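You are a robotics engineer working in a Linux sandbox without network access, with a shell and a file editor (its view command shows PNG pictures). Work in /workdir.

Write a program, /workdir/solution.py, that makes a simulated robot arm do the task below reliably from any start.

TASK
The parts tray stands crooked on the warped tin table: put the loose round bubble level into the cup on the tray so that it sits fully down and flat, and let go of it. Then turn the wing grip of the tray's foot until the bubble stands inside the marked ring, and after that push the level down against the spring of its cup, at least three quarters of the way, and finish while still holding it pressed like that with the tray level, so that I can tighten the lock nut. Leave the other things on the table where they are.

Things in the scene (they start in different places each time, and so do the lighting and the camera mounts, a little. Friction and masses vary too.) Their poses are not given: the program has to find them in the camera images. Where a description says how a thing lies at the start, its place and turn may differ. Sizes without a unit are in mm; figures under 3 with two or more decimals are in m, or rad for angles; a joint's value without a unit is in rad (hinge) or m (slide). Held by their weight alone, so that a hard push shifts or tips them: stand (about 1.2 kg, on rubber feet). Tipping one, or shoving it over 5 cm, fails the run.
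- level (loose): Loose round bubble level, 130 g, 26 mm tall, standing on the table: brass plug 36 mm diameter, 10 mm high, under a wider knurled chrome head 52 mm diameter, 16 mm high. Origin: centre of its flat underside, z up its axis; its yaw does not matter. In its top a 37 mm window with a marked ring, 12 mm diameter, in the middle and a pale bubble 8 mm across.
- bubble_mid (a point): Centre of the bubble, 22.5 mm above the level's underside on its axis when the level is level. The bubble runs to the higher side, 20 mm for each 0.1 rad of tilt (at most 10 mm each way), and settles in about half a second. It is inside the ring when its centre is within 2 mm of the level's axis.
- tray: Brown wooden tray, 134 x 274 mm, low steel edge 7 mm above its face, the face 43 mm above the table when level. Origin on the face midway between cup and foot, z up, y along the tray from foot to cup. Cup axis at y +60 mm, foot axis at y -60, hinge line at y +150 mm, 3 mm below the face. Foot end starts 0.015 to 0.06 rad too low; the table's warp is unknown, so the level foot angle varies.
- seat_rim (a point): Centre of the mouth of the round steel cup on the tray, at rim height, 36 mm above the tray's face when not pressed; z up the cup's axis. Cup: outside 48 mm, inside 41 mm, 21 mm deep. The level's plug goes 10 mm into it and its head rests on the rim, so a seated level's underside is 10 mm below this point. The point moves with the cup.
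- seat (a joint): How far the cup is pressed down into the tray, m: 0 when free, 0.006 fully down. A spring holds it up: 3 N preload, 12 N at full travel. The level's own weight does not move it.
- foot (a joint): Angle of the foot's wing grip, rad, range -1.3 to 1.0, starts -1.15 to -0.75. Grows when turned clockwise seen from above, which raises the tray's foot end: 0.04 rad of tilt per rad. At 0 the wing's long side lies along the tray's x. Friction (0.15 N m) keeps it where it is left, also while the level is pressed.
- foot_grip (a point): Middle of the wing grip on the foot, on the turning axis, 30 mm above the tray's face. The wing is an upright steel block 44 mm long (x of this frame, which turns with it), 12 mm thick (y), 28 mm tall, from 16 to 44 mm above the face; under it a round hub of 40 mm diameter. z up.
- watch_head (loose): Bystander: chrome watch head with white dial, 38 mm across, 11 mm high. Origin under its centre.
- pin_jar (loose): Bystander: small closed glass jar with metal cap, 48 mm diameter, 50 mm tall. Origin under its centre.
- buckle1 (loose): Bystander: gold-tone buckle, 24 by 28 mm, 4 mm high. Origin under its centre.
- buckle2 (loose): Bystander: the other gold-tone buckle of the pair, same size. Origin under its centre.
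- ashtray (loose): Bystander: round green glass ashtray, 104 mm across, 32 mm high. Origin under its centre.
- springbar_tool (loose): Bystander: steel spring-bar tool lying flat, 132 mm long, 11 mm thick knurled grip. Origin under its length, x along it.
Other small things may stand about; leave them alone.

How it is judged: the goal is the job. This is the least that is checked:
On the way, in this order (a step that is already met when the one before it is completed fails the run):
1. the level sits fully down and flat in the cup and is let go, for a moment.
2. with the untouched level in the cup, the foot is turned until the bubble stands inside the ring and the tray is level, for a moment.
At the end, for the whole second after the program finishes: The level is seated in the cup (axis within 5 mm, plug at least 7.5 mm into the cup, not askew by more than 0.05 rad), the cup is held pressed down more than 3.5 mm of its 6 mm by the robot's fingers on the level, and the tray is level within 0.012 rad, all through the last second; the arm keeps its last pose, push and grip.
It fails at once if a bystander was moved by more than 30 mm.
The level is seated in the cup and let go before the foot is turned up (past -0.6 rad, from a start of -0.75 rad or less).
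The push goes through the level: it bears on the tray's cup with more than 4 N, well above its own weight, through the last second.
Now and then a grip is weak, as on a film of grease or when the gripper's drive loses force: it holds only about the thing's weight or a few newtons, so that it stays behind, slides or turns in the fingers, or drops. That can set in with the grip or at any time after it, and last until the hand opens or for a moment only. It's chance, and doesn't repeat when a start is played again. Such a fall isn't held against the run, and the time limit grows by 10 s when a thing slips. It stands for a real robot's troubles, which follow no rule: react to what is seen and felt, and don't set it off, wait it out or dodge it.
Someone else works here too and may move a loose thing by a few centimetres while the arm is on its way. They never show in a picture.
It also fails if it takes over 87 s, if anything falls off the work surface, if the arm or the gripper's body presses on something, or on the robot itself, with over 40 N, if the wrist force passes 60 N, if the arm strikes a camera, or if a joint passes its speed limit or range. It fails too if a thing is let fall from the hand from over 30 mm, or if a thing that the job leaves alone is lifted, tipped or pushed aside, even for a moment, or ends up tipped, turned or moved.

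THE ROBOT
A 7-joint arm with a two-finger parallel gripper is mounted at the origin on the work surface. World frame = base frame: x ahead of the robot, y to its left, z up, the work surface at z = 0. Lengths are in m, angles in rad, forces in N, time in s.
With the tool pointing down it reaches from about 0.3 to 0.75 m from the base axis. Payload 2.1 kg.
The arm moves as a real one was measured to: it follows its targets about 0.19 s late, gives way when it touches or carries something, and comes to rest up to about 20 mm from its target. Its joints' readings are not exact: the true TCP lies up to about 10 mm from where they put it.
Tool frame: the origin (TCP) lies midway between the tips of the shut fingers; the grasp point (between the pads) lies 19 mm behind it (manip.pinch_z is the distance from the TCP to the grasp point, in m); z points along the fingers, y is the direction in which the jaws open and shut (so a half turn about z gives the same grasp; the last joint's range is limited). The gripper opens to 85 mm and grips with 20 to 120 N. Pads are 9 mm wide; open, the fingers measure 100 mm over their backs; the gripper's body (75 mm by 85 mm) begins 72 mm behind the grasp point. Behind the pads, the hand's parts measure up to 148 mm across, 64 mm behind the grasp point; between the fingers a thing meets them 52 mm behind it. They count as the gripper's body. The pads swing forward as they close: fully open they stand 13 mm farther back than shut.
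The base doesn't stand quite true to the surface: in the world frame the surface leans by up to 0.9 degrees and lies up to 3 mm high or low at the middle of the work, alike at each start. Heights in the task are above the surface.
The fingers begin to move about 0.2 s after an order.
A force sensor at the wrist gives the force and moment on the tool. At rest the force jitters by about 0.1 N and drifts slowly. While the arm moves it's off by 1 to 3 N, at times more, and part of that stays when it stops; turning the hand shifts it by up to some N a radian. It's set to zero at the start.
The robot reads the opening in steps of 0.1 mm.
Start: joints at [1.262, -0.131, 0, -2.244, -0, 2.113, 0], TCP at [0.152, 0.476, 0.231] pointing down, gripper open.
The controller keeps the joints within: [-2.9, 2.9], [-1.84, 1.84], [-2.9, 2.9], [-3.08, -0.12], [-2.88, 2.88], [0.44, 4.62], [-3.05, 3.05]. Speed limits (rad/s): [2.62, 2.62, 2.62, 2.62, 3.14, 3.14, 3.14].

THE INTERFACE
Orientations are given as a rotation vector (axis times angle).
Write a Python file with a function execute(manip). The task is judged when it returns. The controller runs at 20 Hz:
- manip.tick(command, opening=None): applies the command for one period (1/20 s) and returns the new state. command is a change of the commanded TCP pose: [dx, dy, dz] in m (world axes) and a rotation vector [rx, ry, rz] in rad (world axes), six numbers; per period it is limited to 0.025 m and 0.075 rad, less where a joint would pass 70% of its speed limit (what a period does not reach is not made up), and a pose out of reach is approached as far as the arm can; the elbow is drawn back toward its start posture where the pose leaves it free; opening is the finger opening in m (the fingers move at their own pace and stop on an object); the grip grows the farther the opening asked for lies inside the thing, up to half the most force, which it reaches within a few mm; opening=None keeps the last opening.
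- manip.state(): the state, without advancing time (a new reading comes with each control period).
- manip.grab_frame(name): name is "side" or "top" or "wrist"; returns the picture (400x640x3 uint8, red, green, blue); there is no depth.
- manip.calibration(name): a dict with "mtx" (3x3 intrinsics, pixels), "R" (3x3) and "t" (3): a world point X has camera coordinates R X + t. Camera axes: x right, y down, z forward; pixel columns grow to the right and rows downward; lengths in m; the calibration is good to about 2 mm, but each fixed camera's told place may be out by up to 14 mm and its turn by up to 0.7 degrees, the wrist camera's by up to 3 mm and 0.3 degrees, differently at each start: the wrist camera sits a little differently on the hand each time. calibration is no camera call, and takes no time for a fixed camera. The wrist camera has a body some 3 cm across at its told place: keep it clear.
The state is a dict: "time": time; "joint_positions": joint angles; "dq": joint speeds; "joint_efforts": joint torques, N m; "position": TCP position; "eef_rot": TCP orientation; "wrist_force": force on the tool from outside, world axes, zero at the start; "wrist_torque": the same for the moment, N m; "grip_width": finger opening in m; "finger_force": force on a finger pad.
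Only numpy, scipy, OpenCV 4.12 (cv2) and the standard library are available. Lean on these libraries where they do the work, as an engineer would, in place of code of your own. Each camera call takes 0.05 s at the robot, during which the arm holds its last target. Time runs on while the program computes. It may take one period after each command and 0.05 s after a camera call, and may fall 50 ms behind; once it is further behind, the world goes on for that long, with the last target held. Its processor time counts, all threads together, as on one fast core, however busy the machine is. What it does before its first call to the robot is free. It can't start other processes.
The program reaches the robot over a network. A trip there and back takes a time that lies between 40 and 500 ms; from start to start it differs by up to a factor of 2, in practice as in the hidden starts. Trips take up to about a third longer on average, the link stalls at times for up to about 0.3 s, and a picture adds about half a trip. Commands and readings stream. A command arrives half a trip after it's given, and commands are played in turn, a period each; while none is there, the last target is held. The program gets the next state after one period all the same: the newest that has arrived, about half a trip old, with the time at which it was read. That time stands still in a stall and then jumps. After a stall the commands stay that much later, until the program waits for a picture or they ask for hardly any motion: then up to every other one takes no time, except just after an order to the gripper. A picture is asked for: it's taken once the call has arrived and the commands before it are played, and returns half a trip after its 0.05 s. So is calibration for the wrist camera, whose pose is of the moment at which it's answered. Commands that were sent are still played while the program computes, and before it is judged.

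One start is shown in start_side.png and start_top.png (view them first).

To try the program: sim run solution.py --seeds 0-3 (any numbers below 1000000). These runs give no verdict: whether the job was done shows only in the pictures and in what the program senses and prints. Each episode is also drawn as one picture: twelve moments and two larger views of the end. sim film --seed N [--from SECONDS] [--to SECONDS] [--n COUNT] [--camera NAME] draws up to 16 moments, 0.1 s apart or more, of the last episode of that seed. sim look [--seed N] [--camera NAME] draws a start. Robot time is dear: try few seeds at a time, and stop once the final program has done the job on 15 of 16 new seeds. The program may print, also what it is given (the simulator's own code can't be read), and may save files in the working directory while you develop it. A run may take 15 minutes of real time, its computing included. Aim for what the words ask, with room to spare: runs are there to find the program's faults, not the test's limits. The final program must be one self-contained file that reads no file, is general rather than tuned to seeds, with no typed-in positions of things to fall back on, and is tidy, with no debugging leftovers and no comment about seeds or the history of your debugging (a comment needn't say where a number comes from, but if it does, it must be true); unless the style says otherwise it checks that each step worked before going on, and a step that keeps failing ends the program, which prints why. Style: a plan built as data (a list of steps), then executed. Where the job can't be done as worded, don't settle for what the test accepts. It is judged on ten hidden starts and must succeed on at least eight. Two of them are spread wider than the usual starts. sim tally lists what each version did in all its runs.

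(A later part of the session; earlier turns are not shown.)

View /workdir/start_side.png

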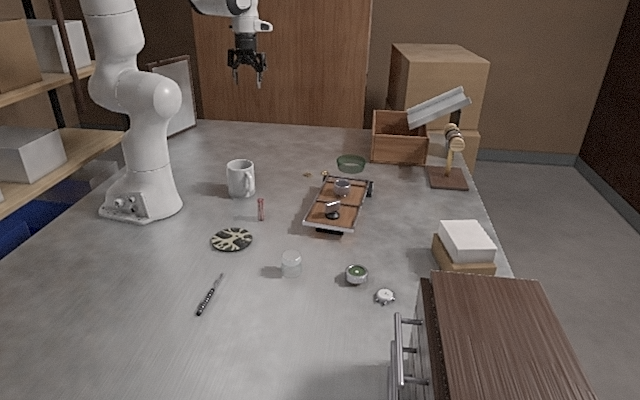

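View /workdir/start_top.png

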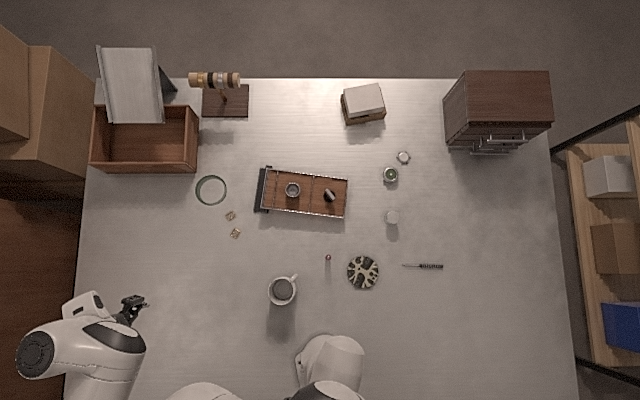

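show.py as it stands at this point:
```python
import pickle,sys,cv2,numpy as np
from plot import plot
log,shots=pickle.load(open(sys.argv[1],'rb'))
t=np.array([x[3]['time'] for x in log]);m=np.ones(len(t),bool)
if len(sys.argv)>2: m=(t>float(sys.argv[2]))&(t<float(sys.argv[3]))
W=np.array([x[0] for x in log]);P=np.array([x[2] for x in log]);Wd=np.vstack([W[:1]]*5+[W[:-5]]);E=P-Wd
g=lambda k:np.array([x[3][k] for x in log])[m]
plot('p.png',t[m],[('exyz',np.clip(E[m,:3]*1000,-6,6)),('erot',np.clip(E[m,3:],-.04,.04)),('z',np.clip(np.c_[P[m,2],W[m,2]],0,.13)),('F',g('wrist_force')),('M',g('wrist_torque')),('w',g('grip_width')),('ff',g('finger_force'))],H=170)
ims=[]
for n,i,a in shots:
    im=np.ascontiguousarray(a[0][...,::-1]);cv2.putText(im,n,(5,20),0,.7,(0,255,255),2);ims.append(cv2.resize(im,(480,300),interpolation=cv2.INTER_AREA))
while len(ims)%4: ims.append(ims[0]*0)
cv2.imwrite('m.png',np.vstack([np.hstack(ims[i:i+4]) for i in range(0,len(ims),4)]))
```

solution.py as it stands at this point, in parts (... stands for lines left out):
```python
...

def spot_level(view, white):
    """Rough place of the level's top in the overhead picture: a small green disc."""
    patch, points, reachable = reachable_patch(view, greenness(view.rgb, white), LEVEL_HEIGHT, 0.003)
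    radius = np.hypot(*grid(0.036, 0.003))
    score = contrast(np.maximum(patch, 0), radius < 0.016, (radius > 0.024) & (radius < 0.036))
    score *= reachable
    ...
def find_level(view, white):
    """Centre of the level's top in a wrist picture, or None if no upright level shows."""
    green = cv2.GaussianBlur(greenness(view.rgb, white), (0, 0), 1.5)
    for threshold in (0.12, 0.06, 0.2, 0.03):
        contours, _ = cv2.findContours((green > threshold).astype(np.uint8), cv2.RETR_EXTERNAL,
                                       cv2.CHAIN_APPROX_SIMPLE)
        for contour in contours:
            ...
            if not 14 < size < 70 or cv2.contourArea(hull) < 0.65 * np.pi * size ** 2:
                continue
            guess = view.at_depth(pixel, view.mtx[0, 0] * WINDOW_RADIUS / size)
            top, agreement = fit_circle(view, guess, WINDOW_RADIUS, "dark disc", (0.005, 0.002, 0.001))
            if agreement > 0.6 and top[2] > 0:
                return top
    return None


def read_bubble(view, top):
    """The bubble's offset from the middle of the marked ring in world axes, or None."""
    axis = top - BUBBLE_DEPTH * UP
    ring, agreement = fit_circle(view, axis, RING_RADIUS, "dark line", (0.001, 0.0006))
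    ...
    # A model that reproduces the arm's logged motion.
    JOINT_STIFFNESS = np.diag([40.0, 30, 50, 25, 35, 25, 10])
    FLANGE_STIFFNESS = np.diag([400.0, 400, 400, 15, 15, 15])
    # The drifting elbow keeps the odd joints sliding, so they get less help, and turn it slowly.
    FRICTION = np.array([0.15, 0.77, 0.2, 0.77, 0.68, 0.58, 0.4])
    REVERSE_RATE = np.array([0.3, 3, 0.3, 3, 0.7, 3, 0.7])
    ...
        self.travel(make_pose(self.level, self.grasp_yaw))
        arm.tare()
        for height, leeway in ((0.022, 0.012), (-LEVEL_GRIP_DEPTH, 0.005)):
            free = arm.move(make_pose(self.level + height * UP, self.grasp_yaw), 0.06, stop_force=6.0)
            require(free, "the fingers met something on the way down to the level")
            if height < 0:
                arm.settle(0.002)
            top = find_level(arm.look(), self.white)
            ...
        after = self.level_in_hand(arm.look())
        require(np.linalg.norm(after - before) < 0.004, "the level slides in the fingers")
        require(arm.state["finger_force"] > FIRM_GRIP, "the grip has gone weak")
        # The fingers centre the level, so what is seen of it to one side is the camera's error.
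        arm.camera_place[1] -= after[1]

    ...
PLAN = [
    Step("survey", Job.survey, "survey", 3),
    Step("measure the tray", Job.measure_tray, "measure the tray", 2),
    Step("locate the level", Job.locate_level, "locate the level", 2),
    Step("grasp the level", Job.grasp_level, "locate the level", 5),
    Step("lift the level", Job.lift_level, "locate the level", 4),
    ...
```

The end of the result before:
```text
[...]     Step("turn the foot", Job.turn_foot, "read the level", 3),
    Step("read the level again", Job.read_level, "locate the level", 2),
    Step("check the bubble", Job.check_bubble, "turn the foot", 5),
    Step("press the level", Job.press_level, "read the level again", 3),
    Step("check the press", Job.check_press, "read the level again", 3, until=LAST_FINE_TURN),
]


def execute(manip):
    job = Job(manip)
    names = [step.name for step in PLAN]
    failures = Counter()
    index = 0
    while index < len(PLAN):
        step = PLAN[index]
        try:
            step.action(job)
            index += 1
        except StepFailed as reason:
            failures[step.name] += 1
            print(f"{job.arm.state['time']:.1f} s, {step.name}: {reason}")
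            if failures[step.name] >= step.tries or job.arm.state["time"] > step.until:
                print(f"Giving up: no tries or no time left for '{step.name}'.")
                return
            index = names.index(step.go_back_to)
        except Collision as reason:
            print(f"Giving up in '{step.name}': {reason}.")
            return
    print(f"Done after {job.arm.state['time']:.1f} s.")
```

```bash
cd /workdir; for s in $(seq 500 539); do sim look --seed $s --camera top; done | tail -1
cat > a17.py <<'E'
import solution as S
from solution import *
import pickle,glob,os,collections
np.set_printoptions(precision=2,suppress=True,linewidth=170)
rec=collections.defaultdict(list);cur=['']
fc=S.fit_circle;bt=S.best_turned_box
def f(v,c,r,kind,*a):
    o=fc(v,c,r,kind,*a);rec[cur[0]+' '+kind].append(o[1]);return o
def b(*a):
    o=bt(*a);rec[cur[0]+' box%g'%a[2]].append(o[0]);return o
S.fit_circle=f;S.best_turned_box=b
for fn in sorted(glob.glob('d/r*.pkl'),key=os.path.getmtime):
    log,shots=pickle.load(open(fn,'rb'));v=View(*shots[0][2]);w=table_colour(v);cur[0]='top';c,ty=spot_tray(v,w);al=heading(ty+np.pi/2);c=np.r_[c[:2],.079]+.044*al
    for n,i,a in shots[1:]:
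        v=View(*a);cur[0]=n[:4]
        if n[:4]=='meas':
            cur[0]='wrongend';find_cup(v,c-.088*al,.04);cur[0]='meas';c,s=find_cup(v,c,.04);find_wing(v,c-.12*al+.003*UP)
        elif n[:4]=='turn': find_wing(v,c-.12*al+.003*UP)
        else:
            t=find_level(v,w)
            if t is None: print('none',fn,n)
            elif n[:4] in('read','chec','loca'): read_bubble(v,t)
            if n[:4]=='read': find_wing(v,t-.12*al-.012*UP)
for k in sorted(rec): print('%-22s'%k,len(rec[k]),np.sort(rec[k])[[0,1,2,-1]])
k=pickle.load(open('d/p0.pkl','rb'))['top'][0];ims=[];cur[0]='x'
for i in range(33,73):
    im=cv2.imread(f'pics/look_{i}.png');v=View(im[...,::-1],k['mtx'],k['R'],-k['R'].T@k['t']);w=table_colour(v)
    c,y=spot_tray(v,w);l=spot_level(v,w)
    P=[c+a*.064*heading(y)+b*.13*heading(y+np.pi/2) for a,b in((1,1),(1,-1),(-1,-1),(-1,1))]
    cv2.polylines(im,[v.project(np.array(P)).round().astype(np.int32)],True,(255,255,0));cv2.circle(im,v.project(l).round().astype(int),12,(0,0,255));ims.append(im[100:280,190:510])
print(np.sort(rec['x box0.005'])[:4])
cv2.imwrite('m.png',np.vstack([np.hstack(ims[i:i+5]) for i in range(0,40,5)]))
E
python3 a17.py
```

View /workdir/m.png

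```text
picture: /workdir/pics/look_72.png
carr dark disc         4 [0.86 0.89 0.93 0.94]
chec bright disc       14 [0.99 1.   1.   1.  ]
chec dark disc         14 [0.69 0.74 0.75 0.99]
chec dark line         14 [0.93 0.99 1.   1.  ]
gras dark disc         42 [0.82 0.82 0.83 1.  ]
lift dark disc         33 [0.79 0.82 0.83 1.  ]
loca bright disc       21 [0.97 0.99 0.99 1.  ]
loca dark disc         23 [0.44 0.53 0.81 1.  ]
loca dark line         21 [0.92 0.92 0.93 1.  ]
meas box0.0005         13 [0.32 0.35 0.35 0.64]
meas box0.001          13 [0.32 0.35 0.35 0.62]
meas bright line       13 [0.72 0.76 0.81 0.97]
pres dark disc         15 [0.72 0.72 0.86 1.  ]
read box0.0005         29 [0.33 0.34 0.35 0.67]
read box0.001          29 [0.32 0.33 0.35 0.64]
read bright disc       29 [0.99 1.   1.   1.  ]
read dark disc         29 [0.86 0.86 0.88 1.  ]
read dark line         29 [0.9  0.9  0.92 1.  ]
seat dark disc         11 [0.83 0.83 0.83 0.99]
top box0.005           13 [0.65 0.66 0.66 0.74]
turn box0.0005         15 [0.51 0.51 0.52 0.71]
turn box0.001          15 [0.51 0.51 0.51 0.69]
wrongend bright line   13 [0.38 0.39 0.39 0.56]
[0.59 0.64 0.66 0.67]
```

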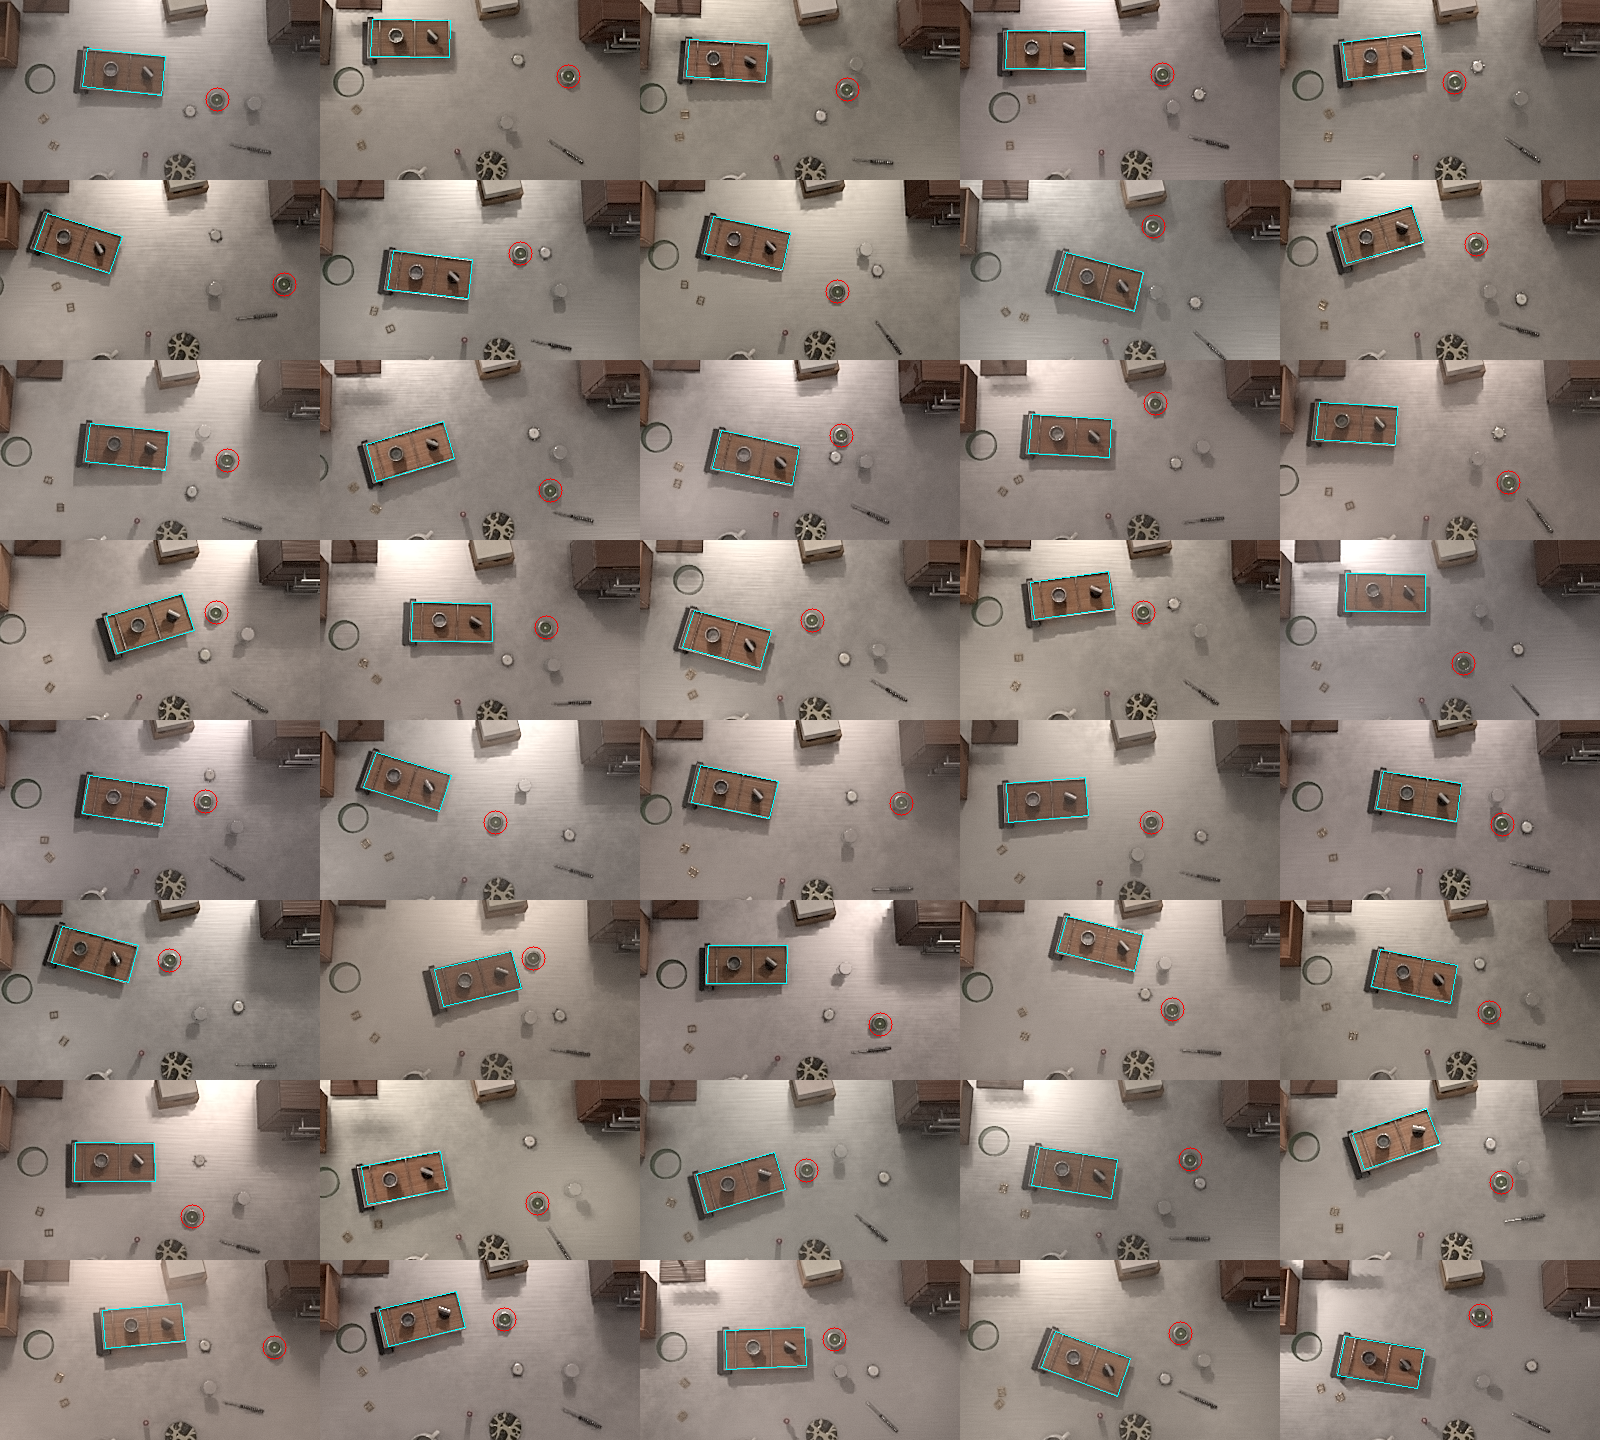

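```bash
cd /workdir; python3 - <<'E'
s=open('solution.py').read()
def R(a,b):
    global s
    assert s.count(a)==1,(s.count(a),a); s=s.replace(a,b)
R('''    for threshold in (0.12, 0.06, 0.2, 0.03):
''','''    best, best_agreement = None, 0.6
    for threshold in (0.12, 0.06, 0.2, 0.03):
''')
R('''            top, agreement = fit_circle(view, guess, WINDOW_RADIUS, "dark disc", (0.005, 0.002, 0.001))
            if agreement > 0.6 and top[2] > 0:
                return top
    return None
''','''            top, agreement = fit_circle(view, guess, WINDOW_RADIUS, "dark disc",
                                        (0.005, 0.002, 0.001))
            if agreement > best_agreement and top[2] > 0:
                best, best_agreement = top, agreement
        if best_agreement > 0.75:
            break
    return best
''')
R('Job.locate_level, "locate the level", 2)','Job.locate_level, "locate the level", 3)')
R('''    patch, points, reachable = reachable_patch(view, greenness(view.rgb, white), LEVEL_HEIGHT, 0.003)
''','''    green = greenness(view.rgb, white)
    patch, points, reachable = reachable_patch(view, green, LEVEL_HEIGHT, 0.003)
''')
R('''            free = arm.move(make_pose(self.level + height * UP, self.grasp_yaw), 0.06, stop_force=6.0)
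            require(free, "the fingers met something on the way down to the level")
''','''            goal = make_pose(self.level + height * UP, self.grasp_yaw)
            require(arm.move(goal, 0.06, stop_force=6.0), "the fingers met something on the way down")
''')
R("# The fingers centre the level, so what","# The fingers centre the level, so what")
R("so they get less help, and turn it slowly.","so their friction is only partly offset.")
open('solution.py','w').write(s)
E
sed -n 330,565p solution.py; cat solution.py wrap.txt > dev.py; for s in 539 513; do sim run dev.py --seeds $s | cut -c1-175; done; python3 show.py $(ls -t d/r*.pkl|sed -n 2p)
```

View /workdir/m.png

```text

    # Modified Denavit-Hartenberg rows (a, d, alpha).
    LINKS = [(0, 0.333, 0), (0, 0, -np.pi / 2), (0, 0.316, np.pi / 2), (0.0825, 0, np.pi / 2),
             (-0.0825, 0.384, -np.pi / 2), (0, 0, np.pi / 2), (0.088, 0, np.pi / 2)]
    FLANGE = 0.107
    TOOL_LENGTH = 0.191
    # A model that reproduces the arm's logged motion.
    JOINT_STIFFNESS = np.diag([40.0, 30, 50, 25, 35, 25, 10])
    FLANGE_STIFFNESS = np.diag([400.0, 400, 400, 15, 15, 15])
    # The drifting elbow keeps the odd joints sliding, so their friction is only partly offset.
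    FRICTION = np.array([0.15, 0.77, 0.2, 0.77, 0.68, 0.58, 0.4])
    REVERSE_RATE = np.array([0.3, 3, 0.3, 3, 0.7, 3, 0.7])
    GAIN = 0.2
    TRIM_RATE = np.array([1.0, 1, 1, 0.5, 0.5, 0.5])
    ERROR_CAP = np.array([0.004, 0.004, 0.004, 0.02, 0.02, 0.02])
    ALL, SIDEWAYS, NONE = np.ones(6), np.array([1.0, 1, 0, 1, 1, 1]), np.zeros(6)

    def __init__(self, manip):
        self.manip = manip
        self.state = manip.state()
        camera = manip.calibration("wrist")
        self.state, asked = manip.state(), self.state["time"]
        trip = min(self.state["time"] - asked, 0.5)
        self.tool_mtx = camera["mtx"]
        self.camera_rot = camera["R"] @ self.rotation.as_matrix()
        self.camera_place = self.rotation.inv().apply(-camera["R"].T @ camera["t"] - self.position)
        self.wanted = self.pose
        self.sent = self.pose
        self.recent = deque([self.wanted], maxlen=4 + int(np.ceil(trip / DT)))
        self.pace = min(1.0, 8 / self.recent.maxlen)
        self.trim = np.zeros(6)
        self.direction = np.zeros(7)
        self.opening = None
        self.holding = None
        self.lost_at = None
        self.wrench_zero = np.zeros(6)
        self.wrenches = deque([np.zeros(6)], maxlen=4)

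    @property
    def position(self):
        return np.array(self.state["position"])

    @property
    def rotation(self):
        return Rotation.from_rotvec(self.state["eef_rot"])

    @property
    def pose(self):
        r = self.rotation.as_matrix()
        return make_pose(self.position, np.arctan2(r[1, 0], r[0, 0]), (r[1, 2], -r[0, 2]))

    @property
    def force(self):
        return (np.mean(self.wrenches, axis=0) - self.wrench_zero)[:3]

    @property
    def moment(self):
        """The moment on the downward-pointing tool about the TCP."""
        at_sensor = (np.mean(self.wrenches, axis=0) - self.wrench_zero)[3:]
        return at_sensor + np.cross(self.TOOL_LENGTH * UP, self.force)

    def tare(self):
        self.wrench_zero = np.mean(self.wrenches, axis=0)

    def model(self):
        """The TCP's Jacobian, and the offset of the command per unit of joint torque."""
        frame, axes, origins = np.eye(4), [], []
        for (a, d, alpha), angle in zip(self.LINKS, self.state["joint_positions"]):
            ca, sa, c, s = np.cos(alpha), np.sin(alpha), np.cos(angle), np.sin(angle)
            frame = frame @ [[c, -s, 0, a], [s * ca, c * ca, -sa, -sa * d],
                             [s * sa, c * sa, ca, ca * d], [0, 0, 0, 1]]
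            axes.append(frame[:3, 2])
            origins.append(frame[:3, 3])
        tcp, flange = (np.hstack([np.cross(axes, point - np.array(origins)), axes]).T
                       for point in (self.position, origins[-1] + self.FLANGE * axes[-1]))
        stiffness = flange.T @ self.FLANGE_STIFFNESS @ flange + self.JOINT_STIFFNESS
        return tcp, tcp @ np.linalg.inv(stiffness)

    def step(self, wanted, servo=ALL, push=0.0):
        """One period: follow a pose, correcting the axes in servo, and push down with push N."""
        jacobian, compliance = self.model()
        # The arm runs late, so it is on track anywhere within the span of the recent poses.
        recent, pose = [*self.recent, wanted], self.pose
        low, high = np.min(recent, axis=0), np.max(recent, axis=0)
        slow = np.all(high - low < self.recent.maxlen * self.ERROR_CAP / 2)
        error = np.clip(pose, low, high) - pose
        error = slow * servo * self.pace * np.clip(error, -self.ERROR_CAP, self.ERROR_CAP)
        inverse = np.linalg.pinv(jacobian)
        to_go = inverse @ (wanted - self.wanted) + self.REVERSE_RATE * DT * (inverse @ error)
        self.direction = np.clip(self.direction + to_go / 0.002, -1, 1)
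        self.trim = np.clip(self.trim + self.TRIM_RATE * DT * error,
                            -6 * self.ERROR_CAP, 6 * self.ERROR_CAP)
        torque = self.FRICTION * self.direction - push * jacobian[2]
        self.wanted = wanted
        self.send(wanted + self.trim + self.GAIN * error + compliance @ torque)

    def send(self, command):
        shift = (command - self.sent)[:3]
        turn = (rotation_of(command) * rotation_of(self.sent).inv()).as_rotvec()
        share = 1 / max(1, np.linalg.norm(shift) / 0.024, np.linalg.norm(turn) / 0.072)
        self.state = self.manip.tick(share * np.r_[shift, turn], self.opening)
        self.sent = self.sent + share * (command - self.sent)
        self.recent.append(self.wanted)
        self.wrenches.append(np.r_[self.state["wrist_force"], self.state["wrist_torque"]])
        if np.linalg.norm(np.median(self.wrenches, axis=0)[:3]) > COLLISION_FORCE:
            self.manip.tick(np.r_[(self.pose - self.sent)[:3], 0, 0, 0], self.opening)
            raise Collision("the hand has run into something")
        if self.holding and self.state["grip_width"] < self.holding - 0.006:
            self.holding, self.lost_at = None, self.position
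            raise StepFailed("the level has slipped out of the fingers")

    def wait(self, seconds, servo=ALL, push=0.0):
        for _ in range(round(seconds / DT)):
            self.step(self.wanted, servo, push)

    def move(self, goal, speed=0.25, servo=ALL, stop_force=None):
        """Go straight to a pose. Returns False if stopped short by an upward force."""
        start = self.wanted
        way = goal - start
        length = np.linalg.norm(way[:3])
        count = int(np.ceil(max(length / speed, 3 * length ** 0.5, abs(way[5]) / 0.8, DT) / DT))
        for share in np.arange(1, count + 1) / count:
            self.step(start + way * share ** 2 * (3 - 2 * share), servo)
            if stop_force and self.force[2] > stop_force:
                self.step(np.r_[self.wanted[:2], self.position[2], self.wanted[3:]], self.NONE)
                return False
        return True

    def twist(self, change):
        """Change height and orientation, giving way sideways to the axis of the thing held."""
        start = self.wanted
        count = int(np.ceil(max(abs(change[5]) / 0.8, 0.4) / DT))
        for share in np.minimum(np.arange(1, count + self.recent.maxlen + 4) / count, 1):
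            wanted = start + change * share ** 2 * (3 - 2 * share)
            wanted[:2] = self.wanted[:2] + 0.2 * (self.position - self.wanted[:3])[:2]
            self.step(wanted, self.NONE)

    def rise_to(self, z, speed=0.15):
        if z > self.wanted[2]:
            self.move(np.r_[self.wanted[:2], z, self.wanted[3:]], speed)

    def settle(self, tolerance):
        """Give the arm some time to get within tolerance of the wanted place and stay there."""
        errors = deque([np.inf], maxlen=4)
        for _ in range(round(1.5 / self.pace / DT)):
            self.step(self.wanted)
            errors.append(np.linalg.norm((self.position - self.wanted[:3]) * [1, 1, 0.5]))
            if max(errors) < tolerance:
                return

    def grip(self, opening):
        """Open, or gently close, the fingers and wait until they stop. Returns their width."""
        self.holding = None
        self.opening = self.state["grip_width"]
        widths = deque(maxlen=self.recent.maxlen + 2)
        for _ in range(round(3.0 / DT)):
            self.opening = max(opening, self.opening - 0.003)
            before = self.state["time"]
            self.step(self.wanted, self.NONE)
            width = self.state["grip_width"]
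            if self.state["time"] > before:
                widths.append(width)
            stopped = len(widths) == widths.maxlen and np.ptp(widths) < 0.001
            if abs(width - opening) < 0.002 or (stopped and self.state["finger_force"] > 0):
                break
        return width

    def come_to_rest(self):
        """Hold the command as it is until the arm stands still."""
        places = deque([self.position], maxlen=4)
        for count in range(round(1.5 / DT)):
            before = self.state["time"]
            self.send(self.sent)
            if self.state["time"] > before:
                places.append(self.position)
                if count + 1 >= self.recent.maxlen and np.ptp(places, axis=0).max() < 0.0005:
                    return

    def look(self):
        self.come_to_rest()
        image = self.manip.grab_frame("wrist")
        self.state = self.manip.state()
        return View(image, self.tool_mtx, self.camera_rot @ self.rotation.as_matrix().T,
                    self.position + self.rotation.apply(self.camera_place))

    def look_from_above(self):
        image, camera = self.manip.grab_frame("top"), self.manip.calibration("top")
        return View(image, camera["mtx"], camera["R"], -camera["R"].T @ camera["t"])


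# ---------------------------------------------------------------- the steps

class Job:
    """What is known about the scene, and the steps that act on it."""

    def __init__(self, manip):
        self.arm = Arm(manip)
        self.home = self.arm.wanted
        self.white = None           # colour of the light
        self.cup = None             # centre of the rim
        self.tray_yaw = None
        self.level = None           # centre of the level's top
        self.grasp_yaw = None
        self.bubble_zero = None     # what the bubble reads when level: the light biases it
        self.bubble = None          # how far the bubble stands toward the cup's end of the tray
        self.at_rim = None          # the pose that puts the held level's underside at the rim
        self.touch = None           # the pose in which the push first met the level
        self.tray_view = None       # the picture in which the bubble was read

    @property
    def along(self):
        """The tray's direction from foot to cup."""
        return heading(self.tray_yaw + np.pi / 2)

    @property
    def clear_height(self):
        """TCP height at which the hand, with or without the level, passes over everything."""
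        return self.cup[2] + 0.036

    def travel(self, goal, speed=0.25):
        """Go to a pose, or above it if it lies below the clear height."""
        place = goal[:2] * min(1.0, MAX_REACH / flat_norm(goal))
        self.arm.rise_to(self.clear_height)
        self.arm.move(np.r_[place, max(goal[2], self.clear_height), goal[3:]], speed)

    def view_from(self, point, yaw, height):
        self.travel(make_pose(point + 0.02 * heading(yaw) + height * UP, yaw))
        return self.arm.look()

    def view_tray(self, height, interpret):
        """Interpret a picture of the tray; if that fails, a second one from another angle."""
        middle, yaw = self.cup - CUP_TO_FOOT / 2 * self.along, wrap(self.tray_yaw, np.pi)
        try:
            interpret(self.view_from(middle, yaw, height))
        except StepFailed:
            interpret(self.view_from(middle + 0.02 * self.along, yaw + 0.5, height))
seed 539: ran (41.44 s, 0.32 s of it while the program computed)
  peaks (forces smoothed over 0.04 s; joint_speed as a share of its limit): {'wrist_N': 14.39, 'joint_speed': 0.42}; upsets: ['level was moved 31 mm at 4.7 s']
  printed:
        3.3 measure the tray   cup [513.5 168.1  84.1] lev [ 671. -186.   26.] tcp [522.3 126.6 165.2] b None F [0.9 3.4 0.2]
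        6.5 locate the level   cup [513.5 168.1  84.1] lev [ 651.6 -183.5   33.6] tcp [ 683.  -184.8  160. ] b None F [ 1.3  3.3 -0.2]
       12.5 grasp the level    cup [513.5 168.1  84.1] lev [ 653.8 -181.6   34.3] tcp [ 654.5 -182.6   15.5] b None F [-0.2 -0.4 -1.4]
      depth 11.7 False lat [0.7 0. ] W 5
       21.7 insert the level   cup [514.5 170.3  81.3] lev [514.5 170.3  97.3] tcp [514.7 170.6  78.6] b None F [ 0.4 -0.3  1.7]
       23.6 read the level     cup [513.8 167.5  81.2] lev [513.8 167.5  97.2] tcp [527.2 107.6 143.5] b 8.6 F [ 0.4 -0.5  1.5]
       30.4 turn the foot      cup [513.8 167.5  85.3] lev [513.8 167.5  97.2] tcp [494.4  53.1  75.1] b 8.6 F [-0.5  2.9  2.6]
       32.8 read the level again cup [514.7 170.   84.3] lev [514.7 170.  100.3] tcp [525.1 104.6 146.5] b -0.4 F [ 1.2  1.7 -0.5]
       39.6 press the level    cup [514.7 170.   84.3] lev [514.1 171.2 101.7] tcp [514.  171.2  94.5] b -0.4 F [-0.6  0.  14.1]
    Pressing with 14.1 N, 5.3 mm down from the first touch.
    Bubble at -0.4 mm when free, -0.5 mm pressed.
    Done after 40.1 s.
       d/r4bad75be.pkl
seed 539 drawn, picture: /workdir/pics/film_19_539.png
1 run
seed 513: ran (41.16 s, 0.19 s of it while the program computed)
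  peaks (forces smoothed over 0.04 s; joint_speed as a share of its limit): {'wrist_N': 14.25, 'joint_speed': 0.42}; upsets: ['level was moved 31 mm at 5.4 s']
  printed:
        4.0 measure the tray   cup [579.6 144.4  86.8] lev [ 692. -174.   26.] tcp [605.1 102.5 163.3] b None F [-0.9  2.1 -0.2]
        7.0 locate the level   cup [579.6 144.4  86.8] lev [ 655.3 -182.7   36.6] tcp [ 703.7 -172.9  163.2] b None F [-0.6  2.4 -0.6]
       12.4 grasp the level    cup [579.6 144.4  86.8] lev [ 657.1 -180.7   36.9] tcp [ 658.7 -181.9   18.4] b None F [ 0.5 -0.7 -0.6]
      depth 12.2 False lat [ 0.4 -0.4] W 5
       21.4 insert the level   cup [580.1 147.7  85.9] lev [580.1 147.7 101.9] tcp [581.6 147.7  82.9] b None F [0.3 0.2 1.3]
       23.4 read the level     cup [581.2 144.4  83.4] lev [581.2 144.4  99.4] tcp [597.6  85.2 148.3] b 8.2 F [ 0.1 -0.1  1.3]
       30.5 turn the foot      cup [581.2 144.4  87.3] lev [581.2 144.4  99.4] tcp [570.1  30.9  77.3] b 8.2 F [-0.3  1.9 -0.6]
       32.7 read the level again cup [582.3 148.1  85.5] lev [582.3 148.1 101.5] tcp [597.   82.2 148.9] b 0.3 F [-1.   1.4 -0.2]
       39.5 press the level    cup [582.3 148.1  85.5] lev [581.6 149.3 103.7] tcp [581.1 149.2  95.3] b 0.3 F [ 0.3 -0.2 13.9]
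    Pressing with 13.9 N, 5.5 mm down from the first touch.
    Bubble at +0.3 mm when free, -0.2 mm pressed.
    Done after 39.8 s.
       d/r2882e123.pkl
seed 513 drawn, picture: /workdir/pics/film_20_513.png
1 run
```

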